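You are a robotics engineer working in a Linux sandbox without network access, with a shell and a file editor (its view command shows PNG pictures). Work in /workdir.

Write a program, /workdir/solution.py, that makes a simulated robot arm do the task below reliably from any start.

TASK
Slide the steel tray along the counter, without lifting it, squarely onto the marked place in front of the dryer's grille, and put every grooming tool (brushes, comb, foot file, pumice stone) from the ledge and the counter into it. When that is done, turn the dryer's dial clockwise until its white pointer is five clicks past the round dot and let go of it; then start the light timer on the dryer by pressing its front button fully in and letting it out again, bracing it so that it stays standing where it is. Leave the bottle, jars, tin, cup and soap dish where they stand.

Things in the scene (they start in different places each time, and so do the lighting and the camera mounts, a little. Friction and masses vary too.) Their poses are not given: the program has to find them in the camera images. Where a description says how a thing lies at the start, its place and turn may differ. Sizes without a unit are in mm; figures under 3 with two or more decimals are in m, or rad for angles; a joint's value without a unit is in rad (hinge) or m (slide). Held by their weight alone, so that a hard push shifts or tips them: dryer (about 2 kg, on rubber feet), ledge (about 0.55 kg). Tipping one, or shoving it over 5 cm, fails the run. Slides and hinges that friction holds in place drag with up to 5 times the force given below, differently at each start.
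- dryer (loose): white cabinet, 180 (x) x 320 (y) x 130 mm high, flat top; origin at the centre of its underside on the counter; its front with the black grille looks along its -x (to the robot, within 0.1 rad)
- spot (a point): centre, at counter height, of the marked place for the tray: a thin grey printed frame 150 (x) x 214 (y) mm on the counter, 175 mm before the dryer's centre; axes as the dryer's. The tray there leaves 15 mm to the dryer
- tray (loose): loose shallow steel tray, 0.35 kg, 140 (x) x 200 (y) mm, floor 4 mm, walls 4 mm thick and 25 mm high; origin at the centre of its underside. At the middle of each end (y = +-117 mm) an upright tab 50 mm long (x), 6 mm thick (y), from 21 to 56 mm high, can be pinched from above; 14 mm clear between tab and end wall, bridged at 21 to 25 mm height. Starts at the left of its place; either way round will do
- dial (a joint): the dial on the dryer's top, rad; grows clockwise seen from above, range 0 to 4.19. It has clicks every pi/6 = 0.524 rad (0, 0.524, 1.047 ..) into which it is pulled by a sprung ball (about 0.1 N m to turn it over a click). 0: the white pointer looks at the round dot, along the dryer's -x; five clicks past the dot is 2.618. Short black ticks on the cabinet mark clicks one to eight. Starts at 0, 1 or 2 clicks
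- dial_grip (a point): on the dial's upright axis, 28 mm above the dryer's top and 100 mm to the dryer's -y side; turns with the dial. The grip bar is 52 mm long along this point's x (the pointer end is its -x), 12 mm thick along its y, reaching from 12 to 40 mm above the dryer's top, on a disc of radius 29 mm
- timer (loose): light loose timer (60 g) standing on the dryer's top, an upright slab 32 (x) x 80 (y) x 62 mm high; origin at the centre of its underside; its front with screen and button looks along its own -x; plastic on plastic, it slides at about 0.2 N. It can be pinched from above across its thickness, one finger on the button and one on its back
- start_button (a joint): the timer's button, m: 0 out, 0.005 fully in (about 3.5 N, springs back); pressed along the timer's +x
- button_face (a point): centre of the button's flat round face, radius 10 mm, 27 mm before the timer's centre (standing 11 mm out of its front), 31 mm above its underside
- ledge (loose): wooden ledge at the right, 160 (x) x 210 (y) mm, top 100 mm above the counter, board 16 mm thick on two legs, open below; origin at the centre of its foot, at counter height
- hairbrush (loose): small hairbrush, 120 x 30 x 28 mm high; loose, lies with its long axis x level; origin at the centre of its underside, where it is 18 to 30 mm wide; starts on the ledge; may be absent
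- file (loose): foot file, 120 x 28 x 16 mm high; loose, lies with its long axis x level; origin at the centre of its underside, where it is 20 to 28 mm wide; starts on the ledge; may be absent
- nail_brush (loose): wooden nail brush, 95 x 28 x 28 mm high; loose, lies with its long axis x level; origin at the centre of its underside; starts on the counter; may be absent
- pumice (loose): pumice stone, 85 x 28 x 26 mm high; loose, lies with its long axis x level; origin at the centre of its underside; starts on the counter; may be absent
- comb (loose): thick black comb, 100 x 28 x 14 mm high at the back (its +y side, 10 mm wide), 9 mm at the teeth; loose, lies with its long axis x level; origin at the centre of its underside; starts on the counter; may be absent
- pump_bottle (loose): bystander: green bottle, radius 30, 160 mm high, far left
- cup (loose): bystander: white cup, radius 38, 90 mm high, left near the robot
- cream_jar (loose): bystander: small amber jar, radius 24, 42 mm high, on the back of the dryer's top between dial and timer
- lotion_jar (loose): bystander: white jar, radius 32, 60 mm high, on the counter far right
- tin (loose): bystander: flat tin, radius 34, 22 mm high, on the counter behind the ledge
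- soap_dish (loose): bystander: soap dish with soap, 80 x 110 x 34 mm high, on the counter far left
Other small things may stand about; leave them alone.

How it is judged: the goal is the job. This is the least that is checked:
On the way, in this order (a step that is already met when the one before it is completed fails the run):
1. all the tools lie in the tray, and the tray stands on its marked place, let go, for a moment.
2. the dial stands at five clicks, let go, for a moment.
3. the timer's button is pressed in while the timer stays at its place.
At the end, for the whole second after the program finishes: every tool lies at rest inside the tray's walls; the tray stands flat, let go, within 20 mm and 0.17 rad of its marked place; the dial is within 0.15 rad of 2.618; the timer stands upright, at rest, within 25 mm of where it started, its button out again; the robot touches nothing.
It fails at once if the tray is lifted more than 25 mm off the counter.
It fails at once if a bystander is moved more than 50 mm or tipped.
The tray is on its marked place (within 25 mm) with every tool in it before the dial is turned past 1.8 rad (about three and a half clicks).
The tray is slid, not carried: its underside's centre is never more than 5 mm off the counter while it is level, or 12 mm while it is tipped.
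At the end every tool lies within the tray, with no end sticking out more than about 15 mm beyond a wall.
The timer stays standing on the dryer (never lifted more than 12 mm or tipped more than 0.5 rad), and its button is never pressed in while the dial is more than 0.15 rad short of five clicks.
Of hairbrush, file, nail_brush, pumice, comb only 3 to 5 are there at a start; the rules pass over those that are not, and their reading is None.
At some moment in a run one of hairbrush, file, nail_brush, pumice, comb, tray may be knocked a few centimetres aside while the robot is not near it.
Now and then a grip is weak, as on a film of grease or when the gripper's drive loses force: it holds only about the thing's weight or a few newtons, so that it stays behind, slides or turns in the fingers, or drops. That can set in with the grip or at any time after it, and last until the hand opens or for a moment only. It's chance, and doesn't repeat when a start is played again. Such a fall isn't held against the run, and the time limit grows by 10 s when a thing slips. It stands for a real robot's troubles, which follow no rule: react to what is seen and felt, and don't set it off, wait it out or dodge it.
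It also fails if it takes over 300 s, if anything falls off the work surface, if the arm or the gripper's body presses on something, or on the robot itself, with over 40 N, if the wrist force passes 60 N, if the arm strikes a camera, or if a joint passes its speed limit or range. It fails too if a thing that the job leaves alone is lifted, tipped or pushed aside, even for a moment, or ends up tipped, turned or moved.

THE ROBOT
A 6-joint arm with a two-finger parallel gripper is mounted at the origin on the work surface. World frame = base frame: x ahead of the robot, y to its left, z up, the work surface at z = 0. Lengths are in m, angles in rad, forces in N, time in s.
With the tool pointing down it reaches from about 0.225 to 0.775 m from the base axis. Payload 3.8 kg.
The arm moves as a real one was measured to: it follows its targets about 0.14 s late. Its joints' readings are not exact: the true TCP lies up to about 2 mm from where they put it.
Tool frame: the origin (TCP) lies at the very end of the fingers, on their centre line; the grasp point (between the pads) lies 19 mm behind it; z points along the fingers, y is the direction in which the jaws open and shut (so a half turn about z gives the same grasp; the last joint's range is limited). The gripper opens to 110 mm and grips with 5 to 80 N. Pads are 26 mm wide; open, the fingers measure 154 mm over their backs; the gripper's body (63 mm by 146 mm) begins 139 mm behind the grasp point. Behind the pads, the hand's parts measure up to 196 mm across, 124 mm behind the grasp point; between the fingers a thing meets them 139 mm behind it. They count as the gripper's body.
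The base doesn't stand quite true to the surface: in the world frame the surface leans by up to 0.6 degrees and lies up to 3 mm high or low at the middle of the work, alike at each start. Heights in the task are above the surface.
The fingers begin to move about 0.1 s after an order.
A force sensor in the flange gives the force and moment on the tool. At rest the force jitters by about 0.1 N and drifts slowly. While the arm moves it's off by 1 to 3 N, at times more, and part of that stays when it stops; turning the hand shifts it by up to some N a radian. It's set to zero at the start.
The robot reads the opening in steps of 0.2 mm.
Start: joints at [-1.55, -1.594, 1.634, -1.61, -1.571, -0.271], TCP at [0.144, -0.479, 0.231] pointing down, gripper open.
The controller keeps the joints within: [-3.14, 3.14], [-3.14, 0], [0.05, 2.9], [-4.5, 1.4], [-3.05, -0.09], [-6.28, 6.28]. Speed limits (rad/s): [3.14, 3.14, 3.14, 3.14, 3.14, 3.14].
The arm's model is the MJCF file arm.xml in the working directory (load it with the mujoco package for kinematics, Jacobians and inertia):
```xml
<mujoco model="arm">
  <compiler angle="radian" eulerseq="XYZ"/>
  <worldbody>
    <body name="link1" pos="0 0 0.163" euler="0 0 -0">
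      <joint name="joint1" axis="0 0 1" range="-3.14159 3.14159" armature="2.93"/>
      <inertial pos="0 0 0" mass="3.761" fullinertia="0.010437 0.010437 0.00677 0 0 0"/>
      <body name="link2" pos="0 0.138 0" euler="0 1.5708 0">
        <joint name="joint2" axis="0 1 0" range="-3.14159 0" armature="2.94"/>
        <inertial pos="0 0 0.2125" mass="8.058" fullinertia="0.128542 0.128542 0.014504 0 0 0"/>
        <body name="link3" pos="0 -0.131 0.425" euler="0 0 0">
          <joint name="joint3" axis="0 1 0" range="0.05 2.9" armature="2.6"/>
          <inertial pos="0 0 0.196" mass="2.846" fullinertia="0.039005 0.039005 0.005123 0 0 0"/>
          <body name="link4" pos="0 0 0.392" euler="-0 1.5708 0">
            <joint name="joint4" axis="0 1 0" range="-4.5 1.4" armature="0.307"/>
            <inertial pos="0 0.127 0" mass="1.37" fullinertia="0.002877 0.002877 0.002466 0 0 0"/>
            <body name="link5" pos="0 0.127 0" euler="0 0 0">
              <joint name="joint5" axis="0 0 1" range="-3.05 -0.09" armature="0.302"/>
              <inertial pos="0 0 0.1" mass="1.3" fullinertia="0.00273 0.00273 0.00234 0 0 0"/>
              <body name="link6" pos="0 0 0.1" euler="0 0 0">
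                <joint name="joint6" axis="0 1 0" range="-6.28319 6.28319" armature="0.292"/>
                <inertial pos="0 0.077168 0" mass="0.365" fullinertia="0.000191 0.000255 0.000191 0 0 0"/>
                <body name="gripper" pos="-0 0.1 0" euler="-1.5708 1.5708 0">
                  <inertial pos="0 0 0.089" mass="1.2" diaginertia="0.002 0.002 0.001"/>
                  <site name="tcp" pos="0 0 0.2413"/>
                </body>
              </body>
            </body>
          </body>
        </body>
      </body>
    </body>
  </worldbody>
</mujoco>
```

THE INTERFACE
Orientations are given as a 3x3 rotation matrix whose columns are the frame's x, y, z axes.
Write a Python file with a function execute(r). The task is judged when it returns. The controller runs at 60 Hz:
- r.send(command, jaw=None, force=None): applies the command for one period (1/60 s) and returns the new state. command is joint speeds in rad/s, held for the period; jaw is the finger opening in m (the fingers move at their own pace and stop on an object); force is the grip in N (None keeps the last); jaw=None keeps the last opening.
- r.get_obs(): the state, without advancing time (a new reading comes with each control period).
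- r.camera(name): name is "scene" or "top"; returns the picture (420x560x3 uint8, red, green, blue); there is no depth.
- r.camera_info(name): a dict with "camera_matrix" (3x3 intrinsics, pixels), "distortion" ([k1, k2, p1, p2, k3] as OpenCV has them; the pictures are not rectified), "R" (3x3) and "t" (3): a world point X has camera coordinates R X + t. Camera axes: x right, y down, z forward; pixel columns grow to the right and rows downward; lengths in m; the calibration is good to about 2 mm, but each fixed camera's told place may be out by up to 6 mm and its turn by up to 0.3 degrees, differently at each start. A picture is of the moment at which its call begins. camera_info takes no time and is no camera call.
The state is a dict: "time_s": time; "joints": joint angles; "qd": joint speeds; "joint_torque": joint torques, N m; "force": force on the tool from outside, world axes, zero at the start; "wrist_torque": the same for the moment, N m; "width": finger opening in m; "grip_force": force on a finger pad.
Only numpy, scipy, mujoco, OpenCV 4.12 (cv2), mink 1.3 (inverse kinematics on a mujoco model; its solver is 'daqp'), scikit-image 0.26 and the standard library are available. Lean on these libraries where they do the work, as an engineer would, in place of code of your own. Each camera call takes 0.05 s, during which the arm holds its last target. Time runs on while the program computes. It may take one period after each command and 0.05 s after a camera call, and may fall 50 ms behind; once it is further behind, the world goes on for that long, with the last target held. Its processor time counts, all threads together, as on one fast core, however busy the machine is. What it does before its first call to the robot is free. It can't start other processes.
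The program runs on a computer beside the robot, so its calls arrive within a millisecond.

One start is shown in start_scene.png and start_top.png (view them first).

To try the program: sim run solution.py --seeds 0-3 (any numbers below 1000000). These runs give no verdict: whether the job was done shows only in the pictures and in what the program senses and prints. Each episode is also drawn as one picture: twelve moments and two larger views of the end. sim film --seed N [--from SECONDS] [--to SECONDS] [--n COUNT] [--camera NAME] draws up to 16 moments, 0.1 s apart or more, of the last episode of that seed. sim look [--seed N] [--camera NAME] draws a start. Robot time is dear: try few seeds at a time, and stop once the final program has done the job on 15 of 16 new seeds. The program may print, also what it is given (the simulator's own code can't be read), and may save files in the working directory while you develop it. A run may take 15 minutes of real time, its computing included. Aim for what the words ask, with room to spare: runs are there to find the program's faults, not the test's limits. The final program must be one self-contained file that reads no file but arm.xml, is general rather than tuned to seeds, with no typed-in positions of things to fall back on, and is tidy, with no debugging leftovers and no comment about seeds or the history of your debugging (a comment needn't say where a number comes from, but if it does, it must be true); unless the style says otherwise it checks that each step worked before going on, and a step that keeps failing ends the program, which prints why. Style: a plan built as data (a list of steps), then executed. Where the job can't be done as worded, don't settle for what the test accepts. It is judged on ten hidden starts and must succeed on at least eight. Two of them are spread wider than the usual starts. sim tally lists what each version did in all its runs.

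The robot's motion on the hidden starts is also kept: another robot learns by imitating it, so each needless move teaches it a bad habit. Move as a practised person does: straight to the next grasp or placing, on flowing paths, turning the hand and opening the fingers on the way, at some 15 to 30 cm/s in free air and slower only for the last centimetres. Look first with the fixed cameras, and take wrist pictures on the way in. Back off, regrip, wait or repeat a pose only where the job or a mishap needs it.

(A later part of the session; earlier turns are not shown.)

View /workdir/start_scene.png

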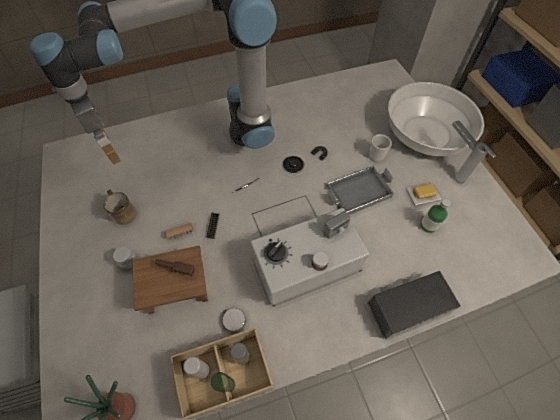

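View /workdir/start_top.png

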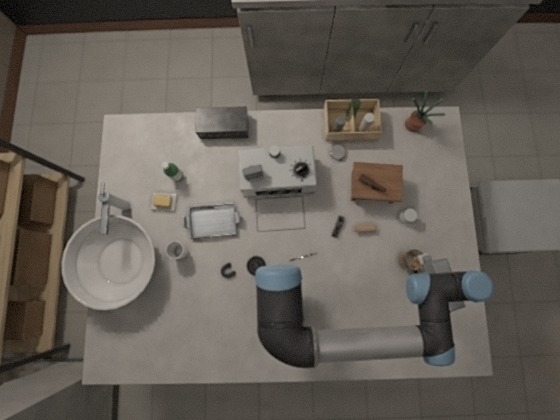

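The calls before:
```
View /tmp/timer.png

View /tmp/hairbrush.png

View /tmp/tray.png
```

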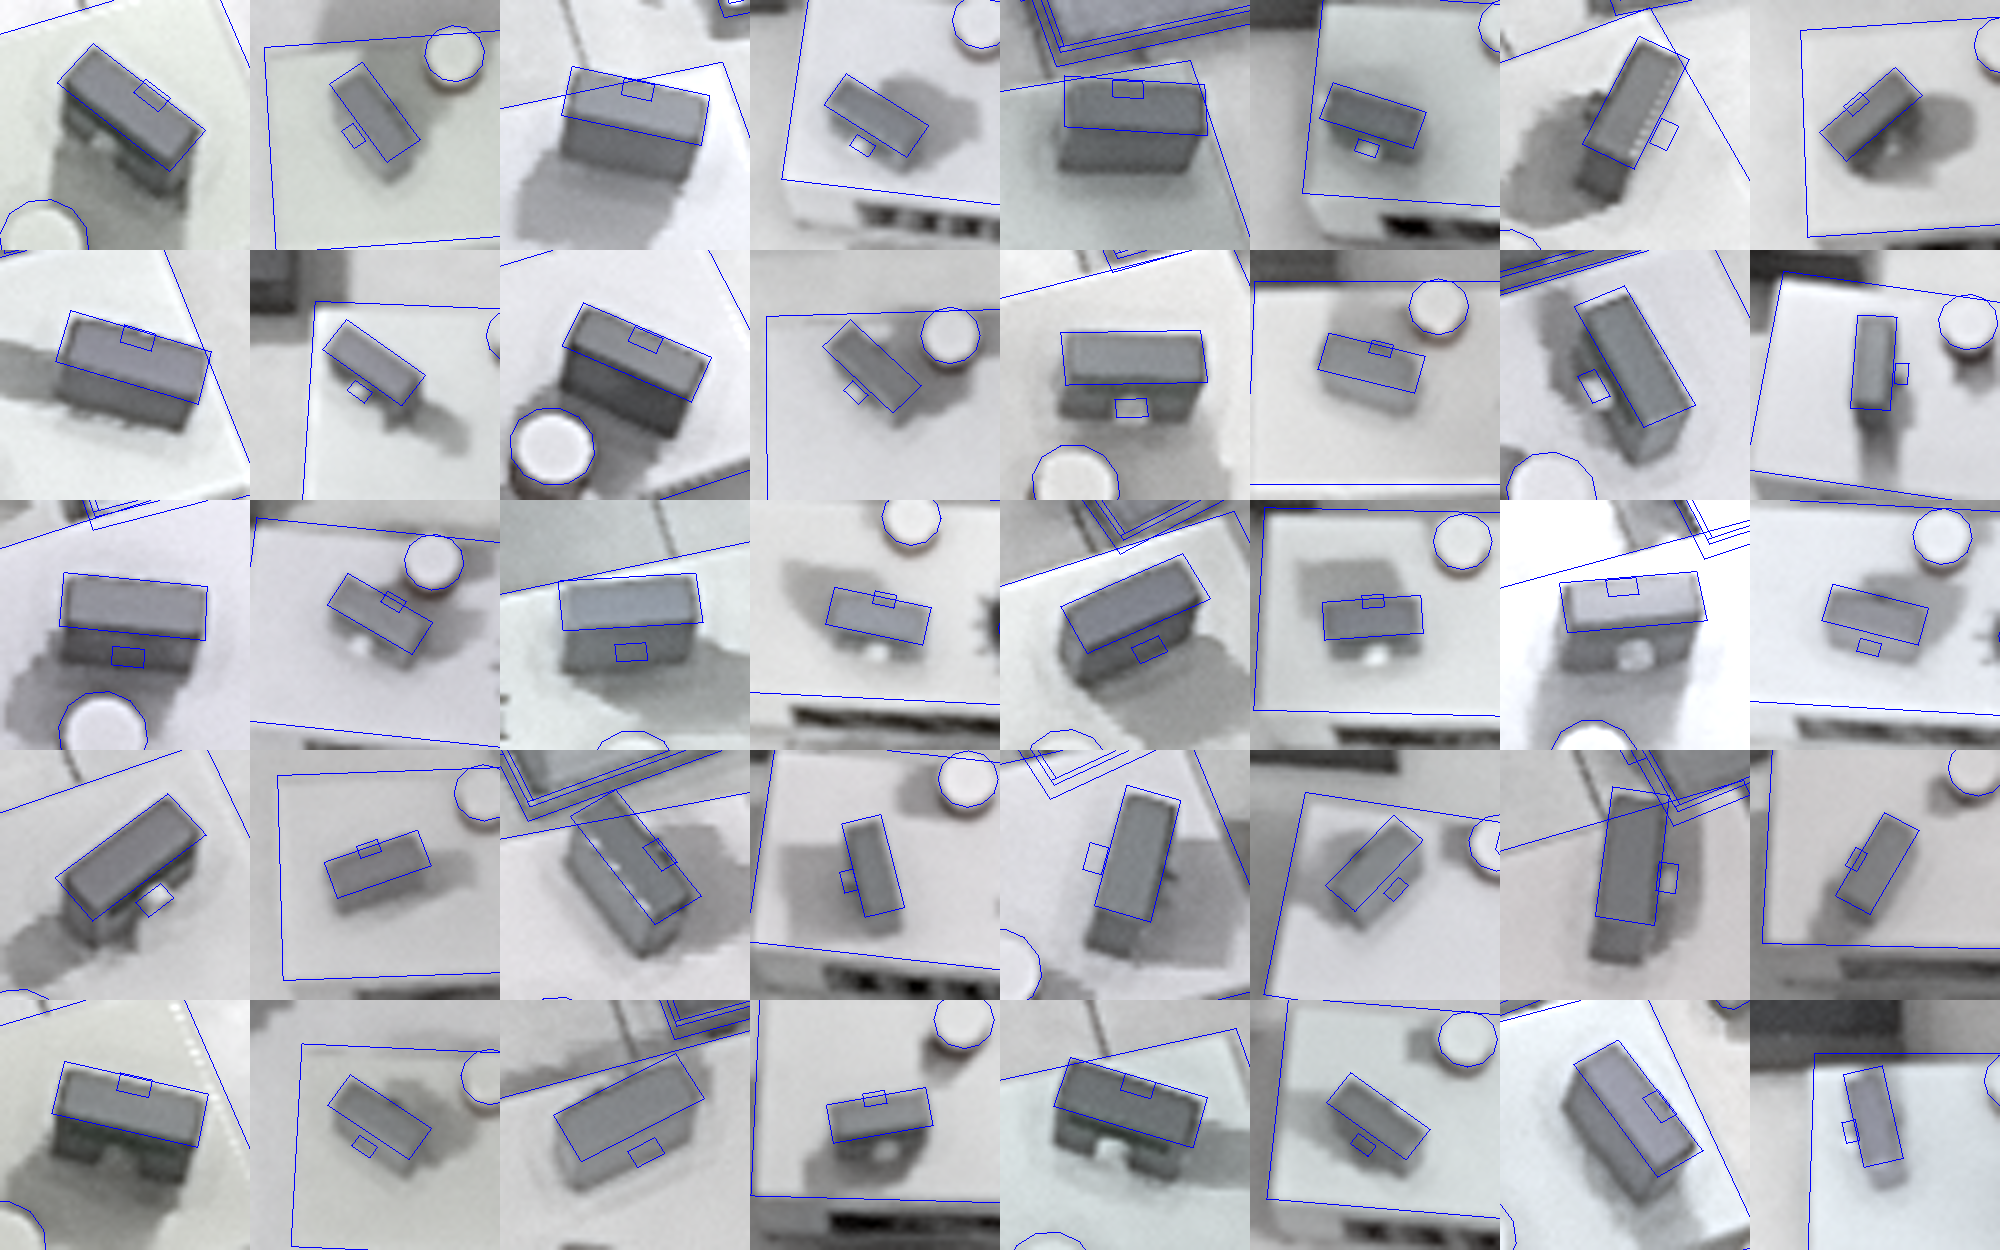

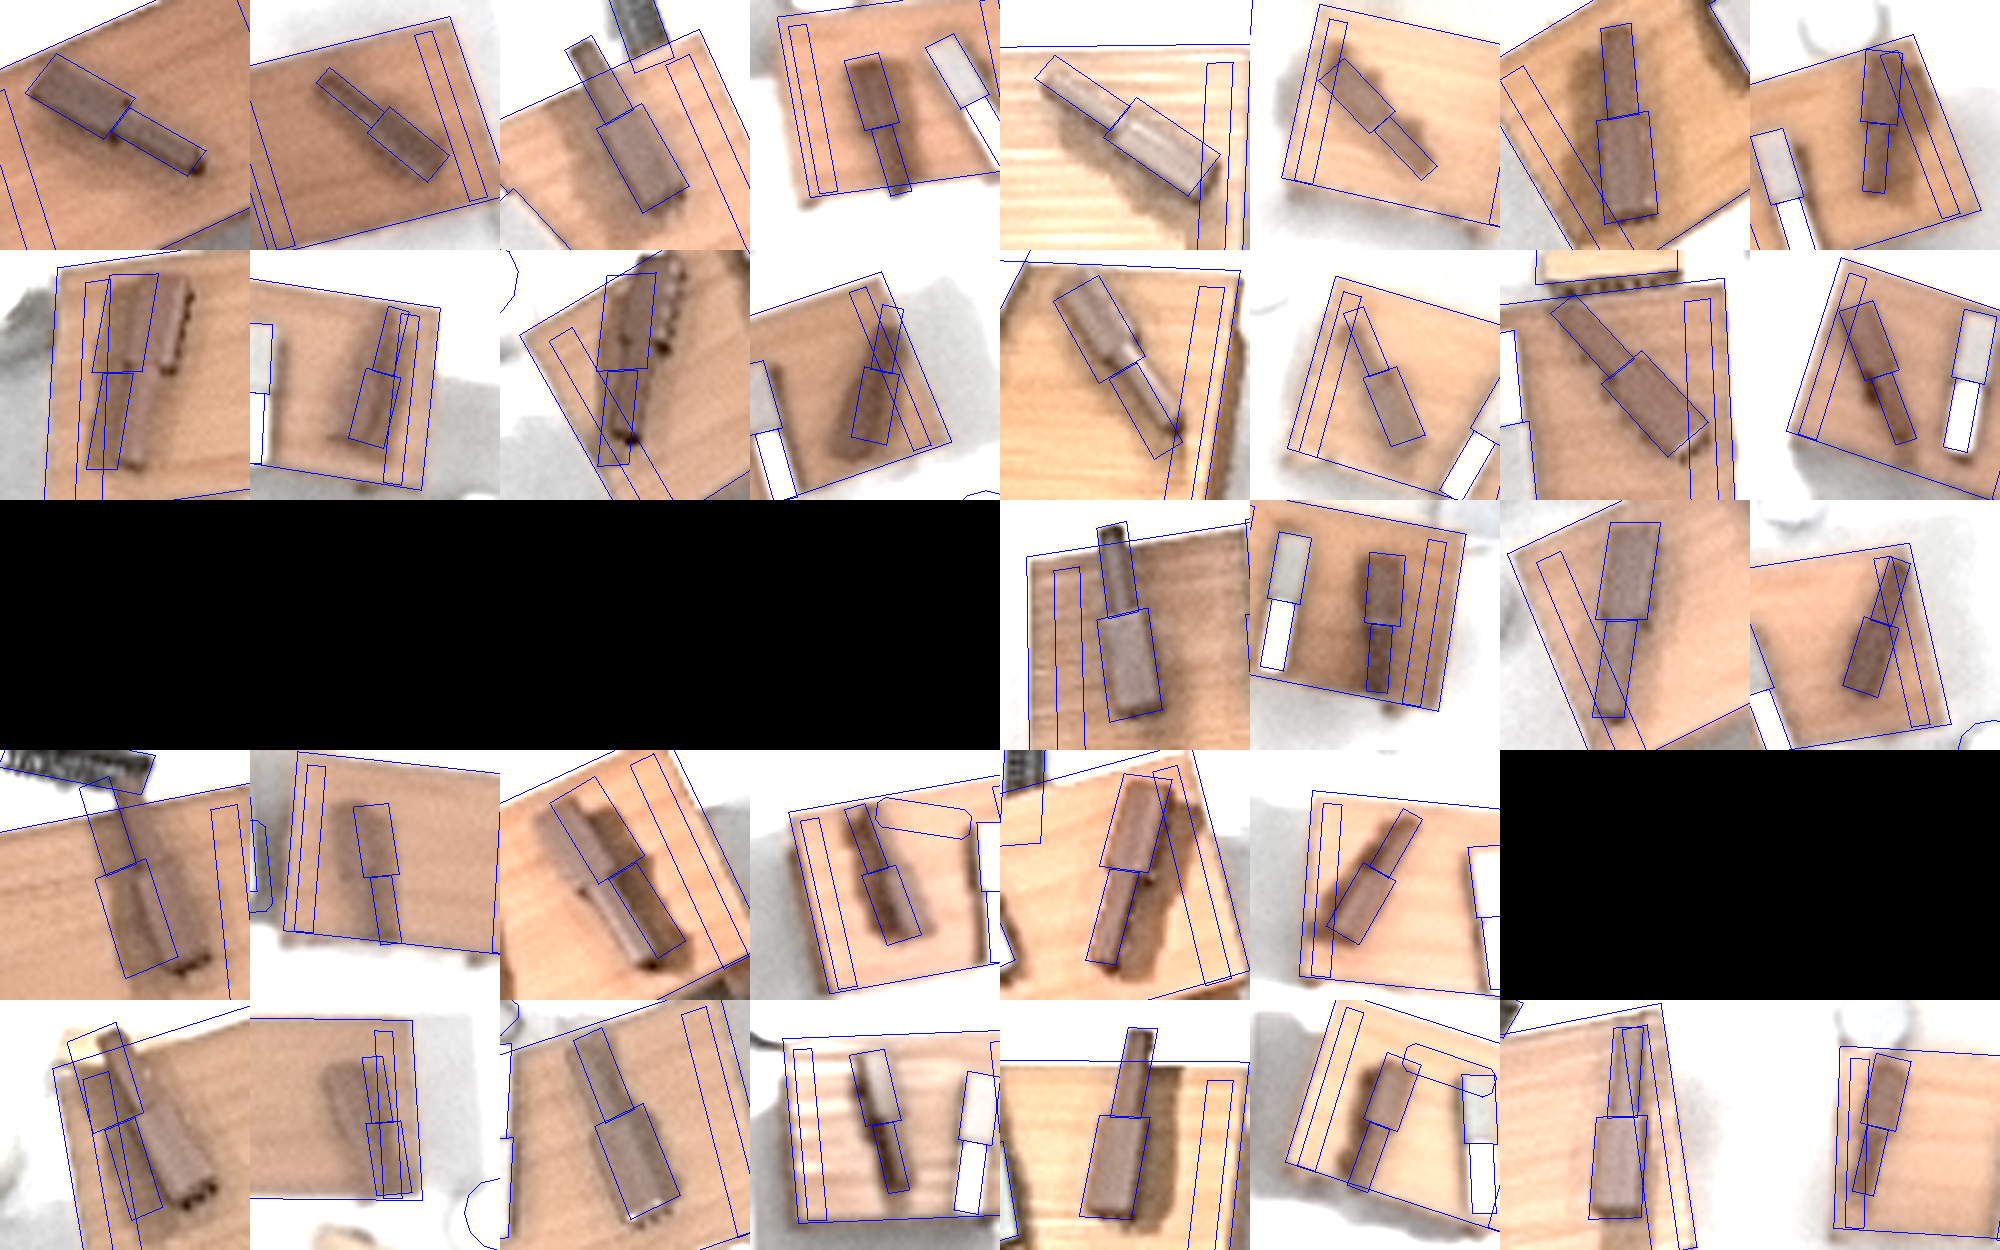

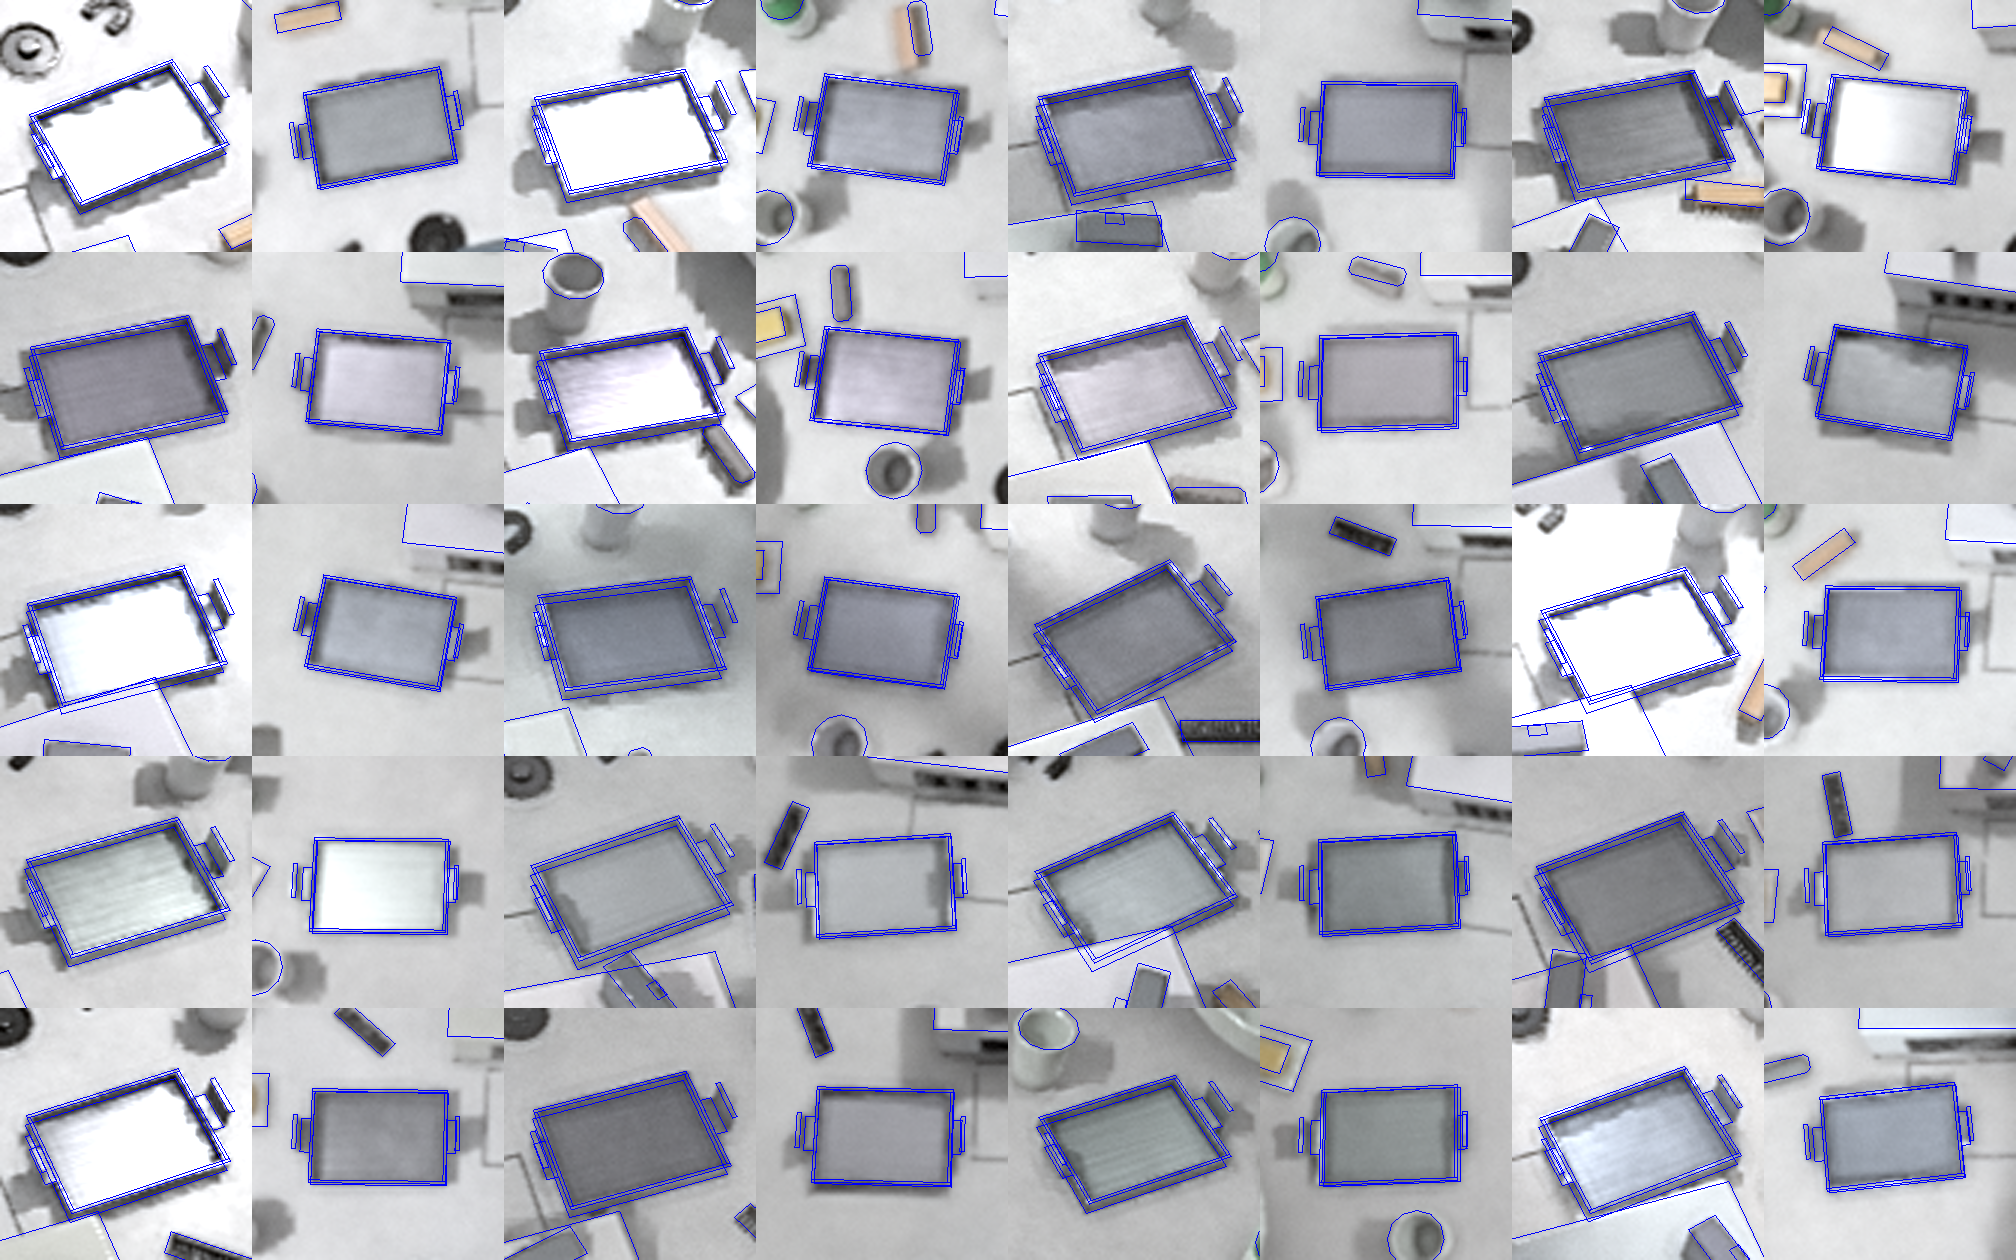

